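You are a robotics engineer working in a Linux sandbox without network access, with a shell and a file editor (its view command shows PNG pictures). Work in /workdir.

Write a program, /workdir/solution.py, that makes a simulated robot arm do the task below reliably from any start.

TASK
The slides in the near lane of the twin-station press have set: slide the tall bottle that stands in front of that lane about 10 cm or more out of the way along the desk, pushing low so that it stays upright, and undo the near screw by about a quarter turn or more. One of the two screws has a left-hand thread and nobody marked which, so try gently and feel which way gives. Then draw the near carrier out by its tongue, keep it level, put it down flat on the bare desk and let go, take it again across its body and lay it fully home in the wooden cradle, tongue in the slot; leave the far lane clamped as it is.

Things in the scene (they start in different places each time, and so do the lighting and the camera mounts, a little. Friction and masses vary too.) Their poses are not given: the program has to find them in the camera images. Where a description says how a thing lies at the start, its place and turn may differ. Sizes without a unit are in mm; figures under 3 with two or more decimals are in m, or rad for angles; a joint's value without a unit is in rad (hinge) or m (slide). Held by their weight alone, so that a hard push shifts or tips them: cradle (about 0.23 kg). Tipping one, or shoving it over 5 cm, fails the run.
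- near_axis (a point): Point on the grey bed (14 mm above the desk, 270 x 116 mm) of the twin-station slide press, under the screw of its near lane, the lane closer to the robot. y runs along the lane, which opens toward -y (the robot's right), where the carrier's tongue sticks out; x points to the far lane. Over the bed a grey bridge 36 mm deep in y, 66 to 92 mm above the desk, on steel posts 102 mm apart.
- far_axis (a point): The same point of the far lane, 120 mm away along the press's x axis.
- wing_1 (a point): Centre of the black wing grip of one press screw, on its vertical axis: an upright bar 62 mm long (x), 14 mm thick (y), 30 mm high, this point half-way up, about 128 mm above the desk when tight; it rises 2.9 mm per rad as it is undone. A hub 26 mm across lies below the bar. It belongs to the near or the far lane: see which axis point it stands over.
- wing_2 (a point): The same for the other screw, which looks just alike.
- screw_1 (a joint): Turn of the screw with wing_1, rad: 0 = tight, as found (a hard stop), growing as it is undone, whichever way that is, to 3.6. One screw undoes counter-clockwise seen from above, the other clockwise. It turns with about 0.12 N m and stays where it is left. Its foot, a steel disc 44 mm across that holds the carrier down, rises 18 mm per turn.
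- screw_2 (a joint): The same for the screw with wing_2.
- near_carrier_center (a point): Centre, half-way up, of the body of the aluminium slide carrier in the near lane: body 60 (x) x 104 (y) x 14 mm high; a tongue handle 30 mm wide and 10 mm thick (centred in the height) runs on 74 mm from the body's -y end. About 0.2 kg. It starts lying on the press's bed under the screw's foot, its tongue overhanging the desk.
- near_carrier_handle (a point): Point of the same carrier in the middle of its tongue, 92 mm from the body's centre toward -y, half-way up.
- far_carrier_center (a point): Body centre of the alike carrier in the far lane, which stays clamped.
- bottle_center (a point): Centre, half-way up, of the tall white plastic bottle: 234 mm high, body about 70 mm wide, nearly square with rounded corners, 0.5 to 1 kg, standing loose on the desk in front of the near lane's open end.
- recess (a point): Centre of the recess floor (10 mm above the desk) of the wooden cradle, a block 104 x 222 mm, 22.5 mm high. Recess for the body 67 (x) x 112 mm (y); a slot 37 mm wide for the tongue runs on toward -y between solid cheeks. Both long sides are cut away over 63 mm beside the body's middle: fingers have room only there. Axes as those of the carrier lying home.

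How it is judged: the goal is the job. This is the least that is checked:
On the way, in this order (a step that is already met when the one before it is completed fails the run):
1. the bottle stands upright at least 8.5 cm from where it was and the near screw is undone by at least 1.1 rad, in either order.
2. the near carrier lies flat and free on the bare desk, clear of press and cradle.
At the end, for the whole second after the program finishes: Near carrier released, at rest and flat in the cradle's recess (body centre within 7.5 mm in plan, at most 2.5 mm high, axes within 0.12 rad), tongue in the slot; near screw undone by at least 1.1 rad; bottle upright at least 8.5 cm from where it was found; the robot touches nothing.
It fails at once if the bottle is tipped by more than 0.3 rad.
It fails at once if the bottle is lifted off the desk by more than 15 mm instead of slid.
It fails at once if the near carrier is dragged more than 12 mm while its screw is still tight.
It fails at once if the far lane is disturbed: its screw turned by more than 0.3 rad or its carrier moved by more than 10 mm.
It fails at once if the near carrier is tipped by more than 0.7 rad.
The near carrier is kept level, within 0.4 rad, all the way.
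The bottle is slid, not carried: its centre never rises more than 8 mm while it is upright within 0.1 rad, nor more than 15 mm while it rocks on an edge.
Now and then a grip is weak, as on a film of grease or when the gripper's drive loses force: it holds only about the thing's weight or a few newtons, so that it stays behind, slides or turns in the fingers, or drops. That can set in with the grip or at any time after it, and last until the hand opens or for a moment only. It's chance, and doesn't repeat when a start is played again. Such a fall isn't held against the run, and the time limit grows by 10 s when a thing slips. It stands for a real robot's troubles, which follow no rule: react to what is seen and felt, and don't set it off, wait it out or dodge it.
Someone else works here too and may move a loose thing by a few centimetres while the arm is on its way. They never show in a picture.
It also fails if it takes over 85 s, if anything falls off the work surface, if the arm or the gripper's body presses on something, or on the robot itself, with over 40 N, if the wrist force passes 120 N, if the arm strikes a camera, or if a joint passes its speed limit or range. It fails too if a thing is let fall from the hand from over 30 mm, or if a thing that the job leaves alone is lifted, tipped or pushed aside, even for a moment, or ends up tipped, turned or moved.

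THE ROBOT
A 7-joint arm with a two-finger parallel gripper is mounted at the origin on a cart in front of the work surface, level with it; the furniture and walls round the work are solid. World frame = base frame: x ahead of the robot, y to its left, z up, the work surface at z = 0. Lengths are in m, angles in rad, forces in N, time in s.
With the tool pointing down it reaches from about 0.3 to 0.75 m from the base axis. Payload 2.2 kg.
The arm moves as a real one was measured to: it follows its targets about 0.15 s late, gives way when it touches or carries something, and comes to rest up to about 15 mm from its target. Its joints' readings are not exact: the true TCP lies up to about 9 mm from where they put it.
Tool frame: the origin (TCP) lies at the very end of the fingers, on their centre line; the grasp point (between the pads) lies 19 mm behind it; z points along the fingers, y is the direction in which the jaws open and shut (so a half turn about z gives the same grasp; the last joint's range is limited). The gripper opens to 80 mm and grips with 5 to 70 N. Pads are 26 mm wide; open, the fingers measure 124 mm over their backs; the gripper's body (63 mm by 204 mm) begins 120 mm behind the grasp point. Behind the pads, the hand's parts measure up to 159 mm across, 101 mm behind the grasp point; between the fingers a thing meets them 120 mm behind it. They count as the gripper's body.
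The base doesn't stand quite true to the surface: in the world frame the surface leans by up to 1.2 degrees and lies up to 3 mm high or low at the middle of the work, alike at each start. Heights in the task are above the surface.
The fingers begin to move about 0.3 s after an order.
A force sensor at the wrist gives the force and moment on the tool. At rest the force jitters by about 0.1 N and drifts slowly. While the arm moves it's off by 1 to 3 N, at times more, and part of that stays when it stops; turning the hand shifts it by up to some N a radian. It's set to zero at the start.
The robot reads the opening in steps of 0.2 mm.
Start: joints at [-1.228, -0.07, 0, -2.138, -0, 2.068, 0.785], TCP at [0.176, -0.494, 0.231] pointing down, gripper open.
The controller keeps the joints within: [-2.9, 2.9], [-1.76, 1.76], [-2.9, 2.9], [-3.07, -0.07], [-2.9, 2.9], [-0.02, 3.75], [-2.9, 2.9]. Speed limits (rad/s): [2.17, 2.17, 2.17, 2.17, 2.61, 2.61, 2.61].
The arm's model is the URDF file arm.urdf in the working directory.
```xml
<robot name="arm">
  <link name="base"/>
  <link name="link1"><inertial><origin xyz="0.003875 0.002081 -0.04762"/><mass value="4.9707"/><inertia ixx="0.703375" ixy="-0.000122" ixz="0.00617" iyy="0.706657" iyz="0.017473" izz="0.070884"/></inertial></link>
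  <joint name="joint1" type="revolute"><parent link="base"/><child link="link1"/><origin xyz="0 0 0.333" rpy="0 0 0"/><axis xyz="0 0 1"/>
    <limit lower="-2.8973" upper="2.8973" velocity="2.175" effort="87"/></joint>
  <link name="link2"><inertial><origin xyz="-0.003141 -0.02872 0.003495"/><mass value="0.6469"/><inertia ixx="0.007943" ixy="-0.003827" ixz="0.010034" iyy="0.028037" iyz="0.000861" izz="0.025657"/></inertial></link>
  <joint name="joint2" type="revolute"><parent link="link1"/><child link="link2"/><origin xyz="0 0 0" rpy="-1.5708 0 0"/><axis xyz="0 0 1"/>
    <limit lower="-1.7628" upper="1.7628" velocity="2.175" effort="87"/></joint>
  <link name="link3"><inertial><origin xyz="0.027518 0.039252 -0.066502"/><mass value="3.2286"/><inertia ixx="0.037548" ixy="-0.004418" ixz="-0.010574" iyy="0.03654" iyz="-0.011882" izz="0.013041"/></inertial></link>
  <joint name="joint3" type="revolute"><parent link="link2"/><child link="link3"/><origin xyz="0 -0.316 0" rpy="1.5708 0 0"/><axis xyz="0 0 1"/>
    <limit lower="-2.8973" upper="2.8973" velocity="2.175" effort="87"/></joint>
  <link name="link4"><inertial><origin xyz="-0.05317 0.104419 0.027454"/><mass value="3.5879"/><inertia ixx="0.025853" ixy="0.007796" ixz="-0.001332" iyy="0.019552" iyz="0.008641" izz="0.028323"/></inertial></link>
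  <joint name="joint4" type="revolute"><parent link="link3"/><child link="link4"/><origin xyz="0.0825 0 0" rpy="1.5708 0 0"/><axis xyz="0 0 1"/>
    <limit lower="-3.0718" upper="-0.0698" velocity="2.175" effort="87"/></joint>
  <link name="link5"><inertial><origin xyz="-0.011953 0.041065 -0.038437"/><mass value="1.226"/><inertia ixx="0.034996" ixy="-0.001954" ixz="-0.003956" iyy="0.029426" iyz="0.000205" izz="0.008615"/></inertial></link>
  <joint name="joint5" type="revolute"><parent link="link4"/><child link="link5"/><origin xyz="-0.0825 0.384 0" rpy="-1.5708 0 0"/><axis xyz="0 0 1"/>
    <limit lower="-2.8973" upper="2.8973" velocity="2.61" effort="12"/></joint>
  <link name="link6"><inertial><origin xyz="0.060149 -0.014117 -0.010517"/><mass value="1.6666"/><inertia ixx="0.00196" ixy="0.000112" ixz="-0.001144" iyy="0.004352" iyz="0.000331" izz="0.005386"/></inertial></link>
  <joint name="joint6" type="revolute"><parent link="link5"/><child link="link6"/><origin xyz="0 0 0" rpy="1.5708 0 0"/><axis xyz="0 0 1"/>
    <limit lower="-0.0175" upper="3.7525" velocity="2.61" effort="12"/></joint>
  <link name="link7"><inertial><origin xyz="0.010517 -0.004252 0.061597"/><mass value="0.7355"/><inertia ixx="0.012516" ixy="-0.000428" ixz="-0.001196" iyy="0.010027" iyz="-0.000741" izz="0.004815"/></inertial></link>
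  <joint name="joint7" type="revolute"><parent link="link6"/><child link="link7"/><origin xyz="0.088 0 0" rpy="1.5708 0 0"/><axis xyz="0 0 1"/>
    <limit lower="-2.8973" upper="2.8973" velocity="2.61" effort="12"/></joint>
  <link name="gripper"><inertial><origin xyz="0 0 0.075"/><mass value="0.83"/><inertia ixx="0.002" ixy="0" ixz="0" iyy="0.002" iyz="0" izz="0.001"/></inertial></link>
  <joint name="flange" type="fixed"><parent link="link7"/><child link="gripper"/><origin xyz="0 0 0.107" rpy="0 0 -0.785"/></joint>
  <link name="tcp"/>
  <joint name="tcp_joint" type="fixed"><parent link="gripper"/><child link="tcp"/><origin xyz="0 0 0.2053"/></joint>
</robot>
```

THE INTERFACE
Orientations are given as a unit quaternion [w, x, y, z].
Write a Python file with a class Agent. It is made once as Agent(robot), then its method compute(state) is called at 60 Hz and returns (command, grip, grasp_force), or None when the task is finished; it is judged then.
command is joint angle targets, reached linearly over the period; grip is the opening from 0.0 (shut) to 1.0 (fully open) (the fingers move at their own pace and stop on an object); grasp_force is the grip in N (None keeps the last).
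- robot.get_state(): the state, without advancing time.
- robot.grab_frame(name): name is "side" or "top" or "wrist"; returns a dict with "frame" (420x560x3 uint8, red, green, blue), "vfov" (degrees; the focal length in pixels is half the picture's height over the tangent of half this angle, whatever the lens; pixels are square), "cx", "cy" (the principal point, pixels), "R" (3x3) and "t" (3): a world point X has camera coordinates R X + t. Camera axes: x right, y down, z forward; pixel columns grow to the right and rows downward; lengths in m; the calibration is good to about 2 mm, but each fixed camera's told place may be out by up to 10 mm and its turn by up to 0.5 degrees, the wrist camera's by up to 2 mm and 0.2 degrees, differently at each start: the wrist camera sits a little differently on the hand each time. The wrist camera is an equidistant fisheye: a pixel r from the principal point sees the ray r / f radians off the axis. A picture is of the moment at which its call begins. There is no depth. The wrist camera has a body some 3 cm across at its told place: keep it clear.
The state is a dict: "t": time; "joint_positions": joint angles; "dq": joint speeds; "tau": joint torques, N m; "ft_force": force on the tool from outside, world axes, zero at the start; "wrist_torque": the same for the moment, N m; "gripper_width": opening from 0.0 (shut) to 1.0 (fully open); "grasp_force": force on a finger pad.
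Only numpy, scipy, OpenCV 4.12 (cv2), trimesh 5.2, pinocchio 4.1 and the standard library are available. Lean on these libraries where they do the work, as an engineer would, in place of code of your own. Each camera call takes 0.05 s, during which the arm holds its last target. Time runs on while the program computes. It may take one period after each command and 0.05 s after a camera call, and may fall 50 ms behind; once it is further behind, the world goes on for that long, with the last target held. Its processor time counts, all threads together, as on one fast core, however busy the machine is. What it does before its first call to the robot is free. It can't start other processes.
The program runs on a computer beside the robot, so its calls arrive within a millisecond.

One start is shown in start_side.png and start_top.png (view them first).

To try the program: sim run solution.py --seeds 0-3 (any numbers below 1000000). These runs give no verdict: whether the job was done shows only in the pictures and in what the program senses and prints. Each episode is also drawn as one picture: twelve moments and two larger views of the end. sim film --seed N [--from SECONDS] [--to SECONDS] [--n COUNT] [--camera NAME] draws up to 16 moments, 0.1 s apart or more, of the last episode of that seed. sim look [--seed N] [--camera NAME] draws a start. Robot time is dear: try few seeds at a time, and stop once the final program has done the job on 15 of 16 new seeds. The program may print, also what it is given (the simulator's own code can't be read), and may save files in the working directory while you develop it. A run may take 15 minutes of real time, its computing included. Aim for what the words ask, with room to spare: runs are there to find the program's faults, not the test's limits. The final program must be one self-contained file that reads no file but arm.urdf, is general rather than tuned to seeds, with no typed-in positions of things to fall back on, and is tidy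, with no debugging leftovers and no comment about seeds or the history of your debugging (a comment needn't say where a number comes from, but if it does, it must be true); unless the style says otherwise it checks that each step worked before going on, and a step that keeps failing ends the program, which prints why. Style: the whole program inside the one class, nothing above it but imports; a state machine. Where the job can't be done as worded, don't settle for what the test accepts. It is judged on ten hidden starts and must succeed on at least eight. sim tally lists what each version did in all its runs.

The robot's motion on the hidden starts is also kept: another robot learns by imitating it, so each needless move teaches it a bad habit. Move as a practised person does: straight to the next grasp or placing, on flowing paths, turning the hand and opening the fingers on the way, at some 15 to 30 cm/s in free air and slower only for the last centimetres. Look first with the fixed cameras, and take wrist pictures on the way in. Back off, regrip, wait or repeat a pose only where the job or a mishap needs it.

View /workdir/start_side.png

View /workdir/start_top.png

```bash
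cd /workdir; ls -la; sim --help; sim run --help; sim look --help; sim film --help; nproc; free -g; cat arm.urdf | head -5; which python python3; python3 -c "import matplotlib"
```

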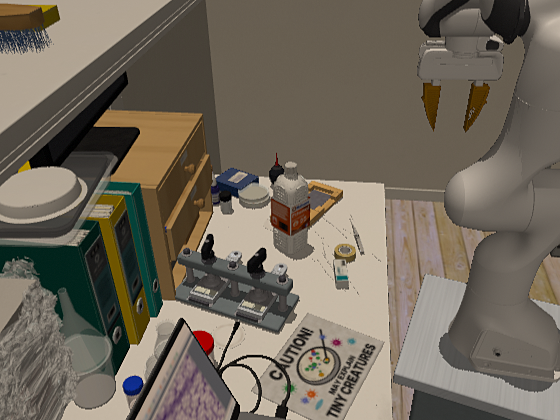

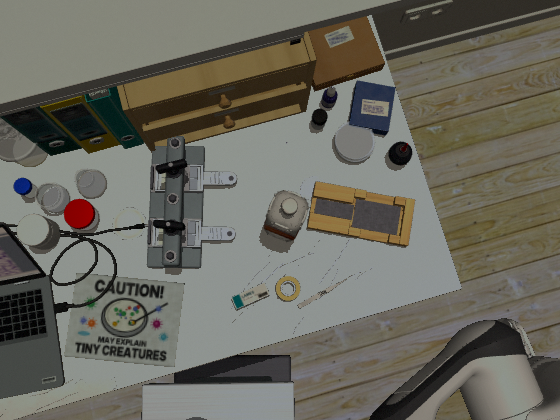

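```text
total 688
drwxr-xr-x  3 agent agent   4096 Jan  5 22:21 .
drwxr-xr-x 23 root  root    4096 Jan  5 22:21 ..
-rw-r--r--  1 agent agent   3568 Jan  1  1970 arm.urdf
drwxr-xr-x  2 agent agent   4096 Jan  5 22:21 pics
-rw-r--r--  1 agent agent 341876 Jan  1  1970 start_side.png
-rw-r--r--  1 agent agent 342564 Jan  1  1970 start_top.png
usage: sim [-h] {run,look,film,tally} ...

positional arguments:
  {run,look,film,tally}

options:
  -h, --help            show this help message and exit
usage: sim run [-h] [--seeds SEEDS] [--film] program

positional arguments:
  program

options:
  -h, --help     show this help message and exit
  --seeds SEEDS
  --film
usage: sim look [-h] [--seed SEED] [--camera CAMERA]

options:
  -h, --help       show this help message and exit
  --seed SEED
  --camera CAMERA
usage: sim film [-h] [--seed SEED] [--from START] [--to STOP] [--n N]
                [--camera CAMERA]

options:
  -h, --help       show this help message and exit
  --seed SEED
  --from START
  --to STOP
  --n N
  --camera CAMERA
4
               total        used        free      shared  buff/cache   available
Mem:               7           0           7           0           0           7
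Swap:              0           0           0
<robot name="arm">
  <link name="base"/>
  <link name="link1"><inertial><origin xyz="0.003875 0.002081 -0.04762"/><mass value="4.9707"/><inertia ixx="0.703375" ixy="-0.000122" ixz="0.00617" iyy="0.706657" iyz="0.017473" izz="0.070884"/></inertial></link>
  <joint name="joint1" type="revolute"><parent link="base"/><child link="link1"/><origin xyz="0 0 0.333" rpy="0 0 0"/><axis xyz="0 0 1"/>
    <limit lower="-2.8973" upper="2.8973" velocity="2.175" effort="87"/></joint>
/bin/python
/bin/python3
Traceback (most recent call last):
  File "<string>", line 1, in <module>
    import matplotlib
ModuleNotFoundError: No module named 'matplotlib'
```

```bash
cd /workdir; ls pics; sim tally; for s in 0 1 2 3; do sim look --seed $s --camera top; done; sim look --seed 0 --camera wrist; ls pics; python -c "import PIL; print(PIL.__version__)"; python --version
```

```text
no runs yet
picture: /workdir/pics/look_1.png
picture: /workdir/pics/look_2.png
picture: /workdir/pics/look_3.png
picture: /workdir/pics/look_4.png
picture: /workdir/pics/look_5.png
look_1.png
look_2.png
look_3.png
look_4.png
look_5.png
12.3.0
Python 3.13.15
```

View /workdir/pics/look_1.png

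View /workdir/pics/look_2.png

View /workdir/pics/look_3.png

View /workdir/pics/look_4.png

View /workdir/pics/look_5.png

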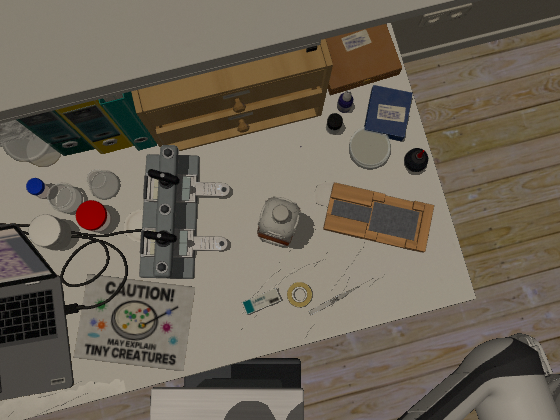

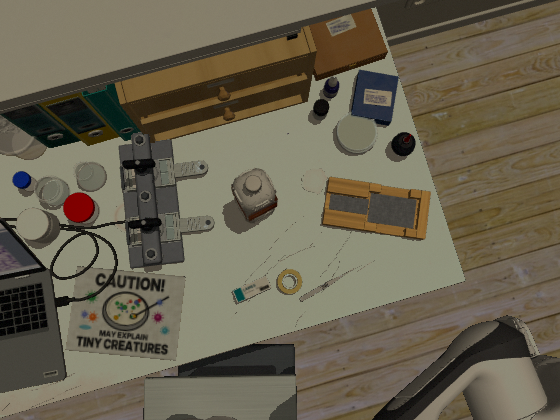

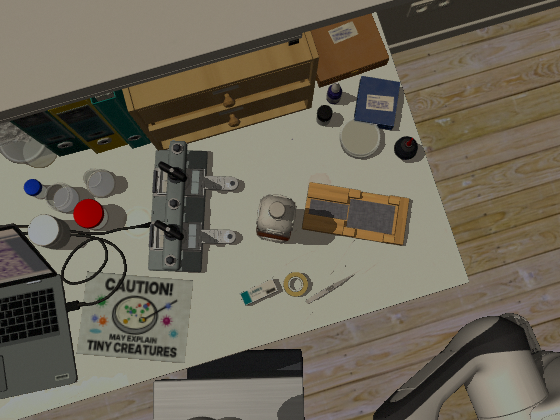

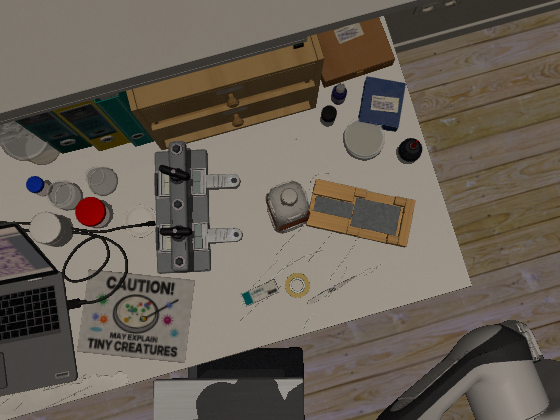

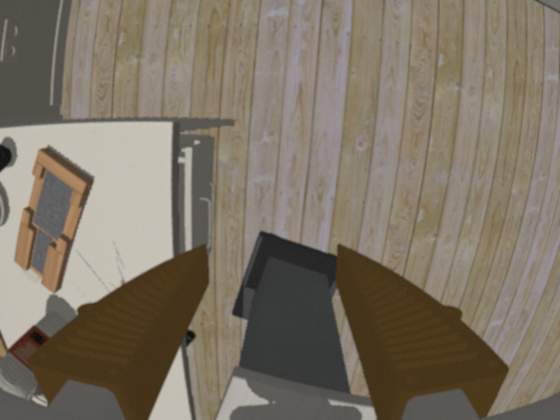

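```bash
cd /workdir; mkdir -p dev data; cat > dev/dump.py <<'E'
import pickle, time, os, numpy as np
class Agent:
    def __init__(s, robot):
        s.r=robot
    def compute(s, st):
        d={n:s.r.grab_frame(n) for n in ('top','side','wrist')}
        d['state']=st
        tag='%08d'%(abs(hash(tuple(np.round(d['top']['t'],6))))%10**8)
        pickle.dump(d,open('/workdir/data/start_%s.pkl'%tag,'wb'))
        print('TAG',tag, os.getcwd())
        for n in ('top','side','wrist'):
            c=d[n]; R=np.array(c['R']); print(n,c['vfov'],c['cx'],c['cy'],np.round(-R.T@c['t'],4),np.round(R,3).tolist())
        print(st)
        return None
E
time sim run dev/dump.py --seeds 0-11; ls data
```

```text
seed 0: ran (1.45 s)
  peaks (forces smoothed over 0.04 s; joint_speed as a share of its limit): {'wrist_N': 0.06, 'joint_speed': 0.0}
  printed:
    TAG 88604920 /workdir
    top 35.95297284299085 276.5433081840732 204.49221293370562 [ 0.3124 -0.0758  1.3957] [[-0.0, -1.0, 0.018], [-0.986, -0.003, -0.164], [0.164, -0.018, -0.986]]
    side 42.2575308858383 275.57829654185934 211.15300019813978 [0.0632 0.8856 0.8338] [[-0.917, -0.4, -0.001], [-0.222, 0.511, -0.83], [0.332, -0.761, -0.557]]
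    wrist 65.70646984690485 285.7593084778725 217.72988289617192 [ 0.1946 -0.5721  0.4147] [[-0.942, -0.336, -0.0], [-0.324, 0.907, 0.269], [-0.09, 0.253, -0.963]]
    {'t': 0.0, 'joint_positions': array([-1.22801185e+00, -6.66538311e-02,  2.29684518e-05, -2.13743635e+00,
           -2.47944378e-07,  2.06789099e+00,  7.85022771e-01]), 'dq': array([-0.00088974, -0.00139042,  0.0001248 , -0.00082081,  0.00089038,
            0.00095487,  0.00016035]), 'tau': array([  0.24176932, -28.98925168,   0.19220717,  22.96738879,
             0.56072053,   2.44294109,  -0.04877341]), 'ft_force': array([0., 0., 0.]), 'wrist_torque': array([-0.00166714, -0.00107837, -0.00250765]), 'grasp_force': 0.0, 'gripper_width': 1.000248447204969}
seed 1: ran (1.45 s)
  peaks (forces smoothed over 0.04 s; joint_speed as a share of its limit): {'wrist_N': 0.06, 'joint_speed': 0.0}
  printed:
    TAG 25581428 /workdir
    top 35.95297284299085 276.5433081840732 204.49221293370562 [ 0.3072 -0.0851  1.3882] [[-0.019, -1.0, 0.018], [-0.99, 0.016, -0.14], [0.14, -0.02, -0.99]]
    side 42.2575308858383 275.57829654185934 211.15300019813978 [0.081  0.8905 0.8574] [[-0.924, -0.382, 0.004], [-0.221, 0.526, -0.822], [0.311, -0.76, -0.57]]
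    wrist 65.70646984690485 285.7593084778725 217.72988289617192 [ 0.1946 -0.5721  0.4147] [[-0.942, -0.336, -0.0], [-0.324, 0.907, 0.269], [-0.09, 0.253, -0.963]]
    {'t': 0.0, 'joint_positions': array([-1.22799727e+00, -6.66404652e-02,  2.62910750e-06, -2.13745087e+00,
            3.87199018e-06,  2.06792957e+00,  7.84993944e-01]), 'dq': array([-7.38196173e-04, -1.00555467e-03,  2.10195111e-03,  7.56993493e-05,
            1.02046082e-03,  1.68255071e-04,  4.57247953e-04]), 'tau': array([  0.24250605, -28.98376968,   0.19484257,  22.9739145 ,
             0.56560383,   2.44504656,  -0.04885925]), 'ft_force': array([0., 0., 0.]), 'wrist_torque': array([ 0.00247457, -0.00566171,  0.00167507]), 'grasp_force': 0.0, 'gripper_width': 1.000248447204969}
seed 2: ran (1.45 s)
  peaks (forces smoothed over 0.04 s; joint_speed as a share of its limit): {'wrist_N': 0.06, 'joint_speed': 0.0}
  printed:
    TAG 78725117 /workdir
    top 35.95297284299085 276.5433081840732 204.49221293370562 [ 0.2971 -0.094   1.4217] [[-0.03, -1.0, 0.008], [-0.986, 0.028, -0.162], [0.162, -0.013, -0.987]]
    side 42.2575308858383 275.57829654185934 211.15300019813978 [0.0871 0.8879 0.8532] [[-0.914, -0.404, -0.015], [-0.218, 0.525, -0.822], [0.341, -0.749, -0.569]]
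    wrist 65.70646984690485 285.7593084778725 217.72988289617192 [ 0.1946 -0.5721  0.4147] [[-0.942, -0.336, -0.0], [-0.324, 0.907, 0.269], [-0.09, 0.253, -0.963]]
    {'t': 0.0, 'joint_positions': array([-1.22797764e+00, -6.66399660e-02,  1.20092508e-05, -2.13743771e+00,
           -1.19955672e-05,  2.06794127e+00,  7.85003663e-01]), 'dq': array([ 0.00079258, -0.00059208,  0.00160409, -0.00157632,  0.00089253,
           -0.00036052,  0.00013691]), 'tau': array([  0.24167042, -28.98880153,   0.18664928,  22.967329  ,
             0.56222239,   2.44331315,  -0.05470306]), 'ft_force': array([0., 0., 0.]), 'wrist_torque': array([ 0.00062321,  0.00325134, -0.0017708 ]), 'grasp_force': 0.0, 'gripper_width': 1.000248447204969}
seed 3: ran (1.45 s)
  peaks (forces smoothed over 0.04 s; joint_speed as a share of its limit): {'wrist_N': 0.06, 'joint_speed': 0.0}
  printed:
    TAG 33486016 /workdir
    top 35.95297284299085 276.5433081840732 204.49221293370562 [ 0.3119 -0.0942  1.4158] [[-0.012, -1.0, 0.014], [-0.989, 0.01, -0.147], [0.147, -0.016, -0.989]]
    side 42.2575308858383 275.57829654185934 211.15300019813978 [0.0628 0.8871 0.8507] [[-0.898, -0.439, 0.034], [-0.275, 0.499, -0.822], [0.344, -0.748, -0.568]]
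    wrist 65.70646984690485 285.7593084778725 217.72988289617192 [ 0.1946 -0.5721  0.4147] [[-0.942, -0.336, -0.0], [-0.324, 0.907, 0.269], [-0.09, 0.253, -0.963]]
    {'t': 0.0, 'joint_positions': array([-1.22799178e+00, -6.66425902e-02, -2.55763458e-06, -2.13743937e+00,
            2.35011442e-05,  2.06792188e+00,  7.85008262e-01]), 'dq': array([ 2.51640858e-04, -3.87550336e-04,  7.78542511e-04, -1.33503118e-03,
            3.90458886e-04, -1.24891222e-03,  1.76459471e-06]), 'tau': array([  0.24723608, -28.98646053,   0.18951138,  22.96232255,
             0.56207986,   2.44649504,  -0.04771513]), 'ft_force': array([0., 0., 0.]), 'wrist_torque': array([-0.00164694, -0.00228954, -0.0035011 ]), 'grasp_force': 0.0, 'gripper_width': 1.000248447204969}
seed 4: ran (1.45 s)
  peaks (forces smoothed over 0.04 s; joint_speed as a share of its limit): {'wrist_N': 0.06, 'joint_speed': 0.0}
  printed:
    TAG 84552535 /workdir
    top 35.95297284299085 276.5433081840732 204.49221293370562 [ 0.3102 -0.0875  1.3831] [[-0.035, -0.999, 0.02], [-0.986, 0.031, -0.167], [0.166, -0.025, -0.986]]
    side 42.2575308858383 275.57829654185934 211.15300019813978 [0.0698 0.8904 0.8581] [[-0.903, -0.428, 0.032], [-0.264, 0.494, -0.829], [0.338, -0.757, -0.559]]
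    wrist 65.70646984690485 285.7593084778725 217.72988289617192 [ 0.1946 -0.5721  0.4147] [[-0.942, -0.336, -0.0], [-0.324, 0.907, 0.269], [-0.09, 0.253, -0.963]]
    {'t': 0.0, 'joint_positions': array([-1.22799383e+00, -6.66398512e-02,  7.89084423e-06, -2.13742767e+00,
            6.91430495e-06,  2.06792089e+00,  7.84976613e-01]), 'dq': array([-1.53052558e-04, -1.42142226e-03,  5.07291215e-04, -5.76406445e-04,
            7.87916042e-04, -8.25954751e-04, -9.22339407e-07]), 'tau': array([  0.24363773, -28.99323814,   0.18750807,  22.96833433,
             0.55958603,   2.45053009,  -0.05603108]), 'ft_force': array([0., 0., 0.]), 'wrist_torque': array([ 0.00650301, -0.00467073,  0.00698349]), 'grasp_force': 0.0, 'gripper_width': 1.000248447204969}
seed 5: ran (1.45 s)
  peaks (forces smoothed over 0.04 s; joint_speed as a share of its limit): {'wrist_N': 0.06, 'joint_speed': 0.0}
  printed:
    TAG 03287954 /workdir
    top 35.95297284299085 276.5433081840732 204.49221293370562 [ 0.286  -0.0876  1.4144] [[-0.022, -1.0, 0.017], [-0.985, 0.019, -0.173], [0.172, -0.021, -0.985]]
    side 42.2575308858383 275.57829654185934 211.15300019813978 [0.0897 0.8797 0.8457] [[-0.922, -0.388, -0.011], [-0.216, 0.536, -0.816], [0.322, -0.75, -0.578]]
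    wrist 65.70646984690485 285.7593084778725 217.72988289617192 [ 0.1946 -0.5721  0.4147] [[-0.942, -0.336, -0.0], [-0.324, 0.907, 0.269], [-0.09, 0.253, -0.963]]
    {'t': 0.0, 'joint_positions': array([-1.22799068e+00, -6.66553157e-02,  4.09856600e-06, -2.13746161e+00,
            9.68485783e-06,  2.06790256e+00,  7.84972196e-01]), 'dq': array([-0.00036172, -0.00187984,  0.00129819, -0.00083697,  0.00084725,
           -0.00192539, -0.00060176]), 'tau': array([  0.24592426, -28.99456963,   0.19253241,  22.95979921,
             0.55859679,   2.4419517 ,  -0.04653629]), 'ft_force': array([0., 0., 0.]), 'wrist_torque': array([-0.00054958,  0.00147105,  0.00235811]), 'grasp_force': 0.0, 'gripper_width': 1.000248447204969}
seed 6: ran (1.45 s)
  peaks (forces smoothed over 0.04 s; joint_speed as a share of its limit): {'wrist_N': 0.06, 'joint_speed': 0.0}
  printed:
    TAG 73062693 /workdir
    top 35.95297284299085 276.5433081840732 204.49221293370562 [ 0.292  -0.1052  1.4184] [[0.025, -1.0, 0.017], [-0.987, -0.028, -0.157], [0.158, -0.013, -0.987]]
    side 42.2575308858383 275.57829654185934 211.15300019813978 [0.0645 0.8847 0.8612] [[-0.908, -0.418, 0.006], [-0.247, 0.524, -0.815], [0.338, -0.742, -0.579]]
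    wrist 65.70646984690485 285.7593084778725 217.72988289617192 [ 0.1946 -0.5721  0.4147] [[-0.942, -0.336, -0.0], [-0.324, 0.907, 0.269], [-0.09, 0.253, -0.963]]
    {'t': 0.0, 'joint_positions': array([-1.22801316e+00, -6.66577112e-02,  3.57178336e-06, -2.13744562e+00,
           -1.68424376e-05,  2.06793875e+00,  7.84997430e-01]), 'dq': array([ 2.14891451e-04, -1.50254917e-03,  6.52351969e-04, -4.99753064e-04,
            6.01382053e-04, -8.89268843e-04,  9.72179400e-05]), 'tau': array([  0.24828674, -28.98405375,   0.19244112,  22.96837221,
             0.55617444,   2.44612315,  -0.05268667]), 'ft_force': array([0., 0., 0.]), 'wrist_torque': array([0.00286096, 0.00104113, 0.00132693]), 'grasp_force': 0.0, 'gripper_width': 1.000248447204969}
seed 7: ran (1.45 s)
  peaks (forces smoothed over 0.04 s; joint_speed as a share of its limit): {'wrist_N': 0.06, 'joint_speed': 0.0}
  printed:
    TAG 29411967 /workdir
    top 35.95297284299085 276.5433081840732 204.49221293370562 [ 0.3075 -0.0783  1.3859] [[-0.014, -0.999, 0.042], [-0.988, 0.007, -0.152], [0.151, -0.043, -0.988]]
    side 42.2575308858383 275.57829654185934 211.15300019813978 [0.064  0.8687 0.8308] [[-0.901, -0.432, 0.028], [-0.262, 0.493, -0.83], [0.345, -0.756, -0.557]]
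    wrist 65.70646984690485 285.7593084778725 217.72988289617192 [ 0.1946 -0.5721  0.4147] [[-0.942, -0.336, -0.0], [-0.324, 0.907, 0.269], [-0.09, 0.253, -0.963]]
    {'t': 0.0, 'joint_positions': array([-1.22800782e+00, -6.66393537e-02,  4.64274173e-07, -2.13746721e+00,
            7.03187524e-06,  2.06790729e+00,  7.84996663e-01]), 'dq': array([ 0.00019349, -0.00087026,  0.00183349, -0.00141473,  0.00077234,
           -0.00021294, -0.000389  ]), 'tau': array([  0.25301784, -28.99260279,   0.18332371,  22.97344523,
             0.55918297,   2.43704738,  -0.0483705 ]), 'ft_force': array([0., 0., 0.]), 'wrist_torque': array([-0.0034923 ,  0.00233874,  0.00633579]), 'grasp_force': 0.0, 'gripper_width': 1.000248447204969}
seed 8: ran (1.45 s)
  peaks (forces smoothed over 0.04 s; joint_speed as a share of its limit): {'wrist_N': 0.06, 'joint_speed': 0.0}
  printed:
    TAG 65556184 /workdir
    top 35.95297284299085 276.5433081840732 204.49221293370562 [ 0.2847 -0.0831  1.4101] [[-0.03, -0.999, 0.027], [-0.984, 0.025, -0.177], [0.176, -0.031, -0.984]]
    side 42.2575308858383 275.57829654185934 211.15300019813978 [0.0906 0.8918 0.8535] [[-0.919, -0.394, -0.002], [-0.222, 0.521, -0.824], [0.325, -0.757, -0.567]]
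    wrist 65.70646984690485 285.7593084778725 217.72988289617192 [ 0.1946 -0.5721  0.4147] [[-0.942, -0.336, -0.0], [-0.324, 0.907, 0.269], [-0.09, 0.253, -0.963]]
    {'t': 0.0, 'joint_positions': array([-1.22799635e+00, -6.66493845e-02, -2.24239463e-05, -2.13742950e+00,
            1.70259342e-05,  2.06794331e+00,  7.85010733e-01]), 'dq': array([ 0.00018796, -0.00094882,  0.00100217, -0.00057015,  0.00068218,
           -0.00137168, -0.00088822]), 'tau': array([  0.25286715, -28.99385257,   0.18847908,  22.96170899,
             0.56328324,   2.44381718,  -0.05352653]), 'ft_force': array([0., 0., 0.]), 'wrist_torque': array([-0.00071535,  0.00384755, -0.00409197]), 'grasp_force': 0.0, 'gripper_width': 1.000248447204969}
seed 9: ran (1.45 s)
  peaks (forces smoothed over 0.04 s; joint_speed as a share of its limit): {'wrist_N': 0.06, 'joint_speed': 0.0}
  printed:
    TAG 65831216 /workdir
    top 35.95297284299085 276.5433081840732 204.49221293370562 [ 0.2861 -0.0901  1.4142] [[0.009, -1.0, 0.005], [-0.984, -0.009, -0.176], [0.176, -0.004, -0.984]]
    side 42.2575308858383 275.57829654185934 211.15300019813978 [0.0812 0.8672 0.8397] [[-0.898, -0.438, 0.026], [-0.274, 0.512, -0.814], [0.344, -0.739, -0.58]]
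    wrist 65.70646984690485 285.7593084778725 217.72988289617192 [ 0.1946 -0.5721  0.4147] [[-0.942, -0.336, -0.0], [-0.324, 0.907, 0.269], [-0.09, 0.253, -0.963]]
    {'t': 0.0, 'joint_positions': array([-1.22797879e+00, -6.66610345e-02,  2.67804088e-05, -2.13741168e+00,
           -1.61143257e-05,  2.06793156e+00,  7.85002908e-01]), 'dq': array([-0.00016344, -0.00102737,  0.00115717, -0.00131199,  0.00039261,
           -0.0004983 ,  0.00015924]), 'tau': array([  0.23918348, -28.99367601,   0.19672711,  22.9686655 ,
             0.55821496,   2.43970231,  -0.05661957]), 'ft_force': array([0., 0., 0.]), 'wrist_torque': array([ 0.00136017,  0.00402088, -0.00023398]), 'grasp_force': 0.0, 'gripper_width': 1.000248447204969}
seed 10: ran (1.45 s)
  peaks (forces smoothed over 0.04 s; joint_speed as a share of its limit): {'wrist_N': 0.06, 'joint_speed': 0.0}
  printed:
    TAG 49596247 /workdir
    top 35.95297284299085 276.5433081840732 204.49221293370562 [ 0.2989 -0.0936  1.4196] [[-0.03, -0.999, 0.023], [-0.987, 0.026, -0.158], [0.157, -0.028, -0.987]]
    side 42.2575308858383 275.57829654185934 211.15300019813978 [0.0775 0.9093 0.8359] [[-0.91, -0.413, 0.034], [-0.256, 0.497, -0.829], [0.325, -0.763, -0.558]]
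    wrist 65.70646984690485 285.7593084778725 217.72988289617192 [ 0.1946 -0.5721  0.4147] [[-0.942, -0.336, -0.0], [-0.324, 0.907, 0.269], [-0.09, 0.253, -0.963]]
    {'t': 0.0, 'joint_positions': array([-1.22799746e+00, -6.66252884e-02,  3.90218106e-06, -2.13742882e+00,
            1.10904460e-05,  2.06790980e+00,  7.84987388e-01]), 'dq': array([ 0.00077691, -0.00130902,  0.00123814, -0.00077139,  0.00041028,
           -0.00107266, -0.00044804]), 'tau': array([  0.24808165, -28.98242595,   0.19042302,  22.96205757,
             0.56473822,   2.44555304,  -0.05662516]), 'ft_force': array([0., 0., 0.]), 'wrist_torque': array([ 0.00398271, -0.0040524 ,  0.00324656]), 'grasp_force': 0.0, 'gripper_width': 1.000248447204969}
seed 11: ran (1.45 s)
  peaks (forces smoothed over 0.04 s; joint_speed as a share of its limit): {'wrist_N': 0.06, 'joint_speed': 0.0}
  printed:
    TAG 15457050 /workdir
    top 35.95297284299085 276.5433081840732 204.49221293370562 [ 0.2846 -0.0896  1.3879] [[0.011, -1.0, 0.017], [-0.984, -0.014, -0.18], [0.18, -0.015, -0.983]]
    side 42.2575308858383 275.57829654185934 211.15300019813978 [0.0699 0.8826 0.8433] [[-0.9, -0.435, 0.021], [-0.259, 0.496, -0.829], [0.35, -0.752, -0.559]]
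    wrist 65.70646984690485 285.7593084778725 217.72988289617192 [ 0.1946 -0.5721  0.4147] [[-0.942, -0.336, -0.0], [-0.324, 0.907, 0.269], [-0.09, 0.253, -0.963]]
    {'t': 0.0, 'joint_positions': array([-1.22797964e+00, -6.66454102e-02, -1.66281983e-05, -2.13747625e+00,
            1.14514736e-05,  2.06794178e+00,  7.84997837e-01]), 'dq': array([-0.00077817, -0.00182991,  0.00082887, -0.0010537 ,  0.00035344,
           -0.00110403, -0.00081208]), 'tau': array([  0.25235872, -28.98682394,   0.17973364,  22.9709431 ,
             0.55478442,   2.43680133,  -0.05119293]), 'ft_force': array([0., 0., 0.]), 'wrist_torque': array([ 0.00078965, -0.00592673, -0.00404402]), 'grasp_force': 0.0, 'gripper_width': 1.000248447204969}
12 run
start_03287954.pkl
start_15457050.pkl
start_25581428.pkl
start_29411967.pkl
start_33486016.pkl
start_49596247.pkl
start_65556184.pkl
start_65831216.pkl
start_73062693.pkl
start_78725117.pkl
start_84552535.pkl
start_88604920.pkl

real	0m15.731s
user	0m0.021s
sys	0m0.004s
```

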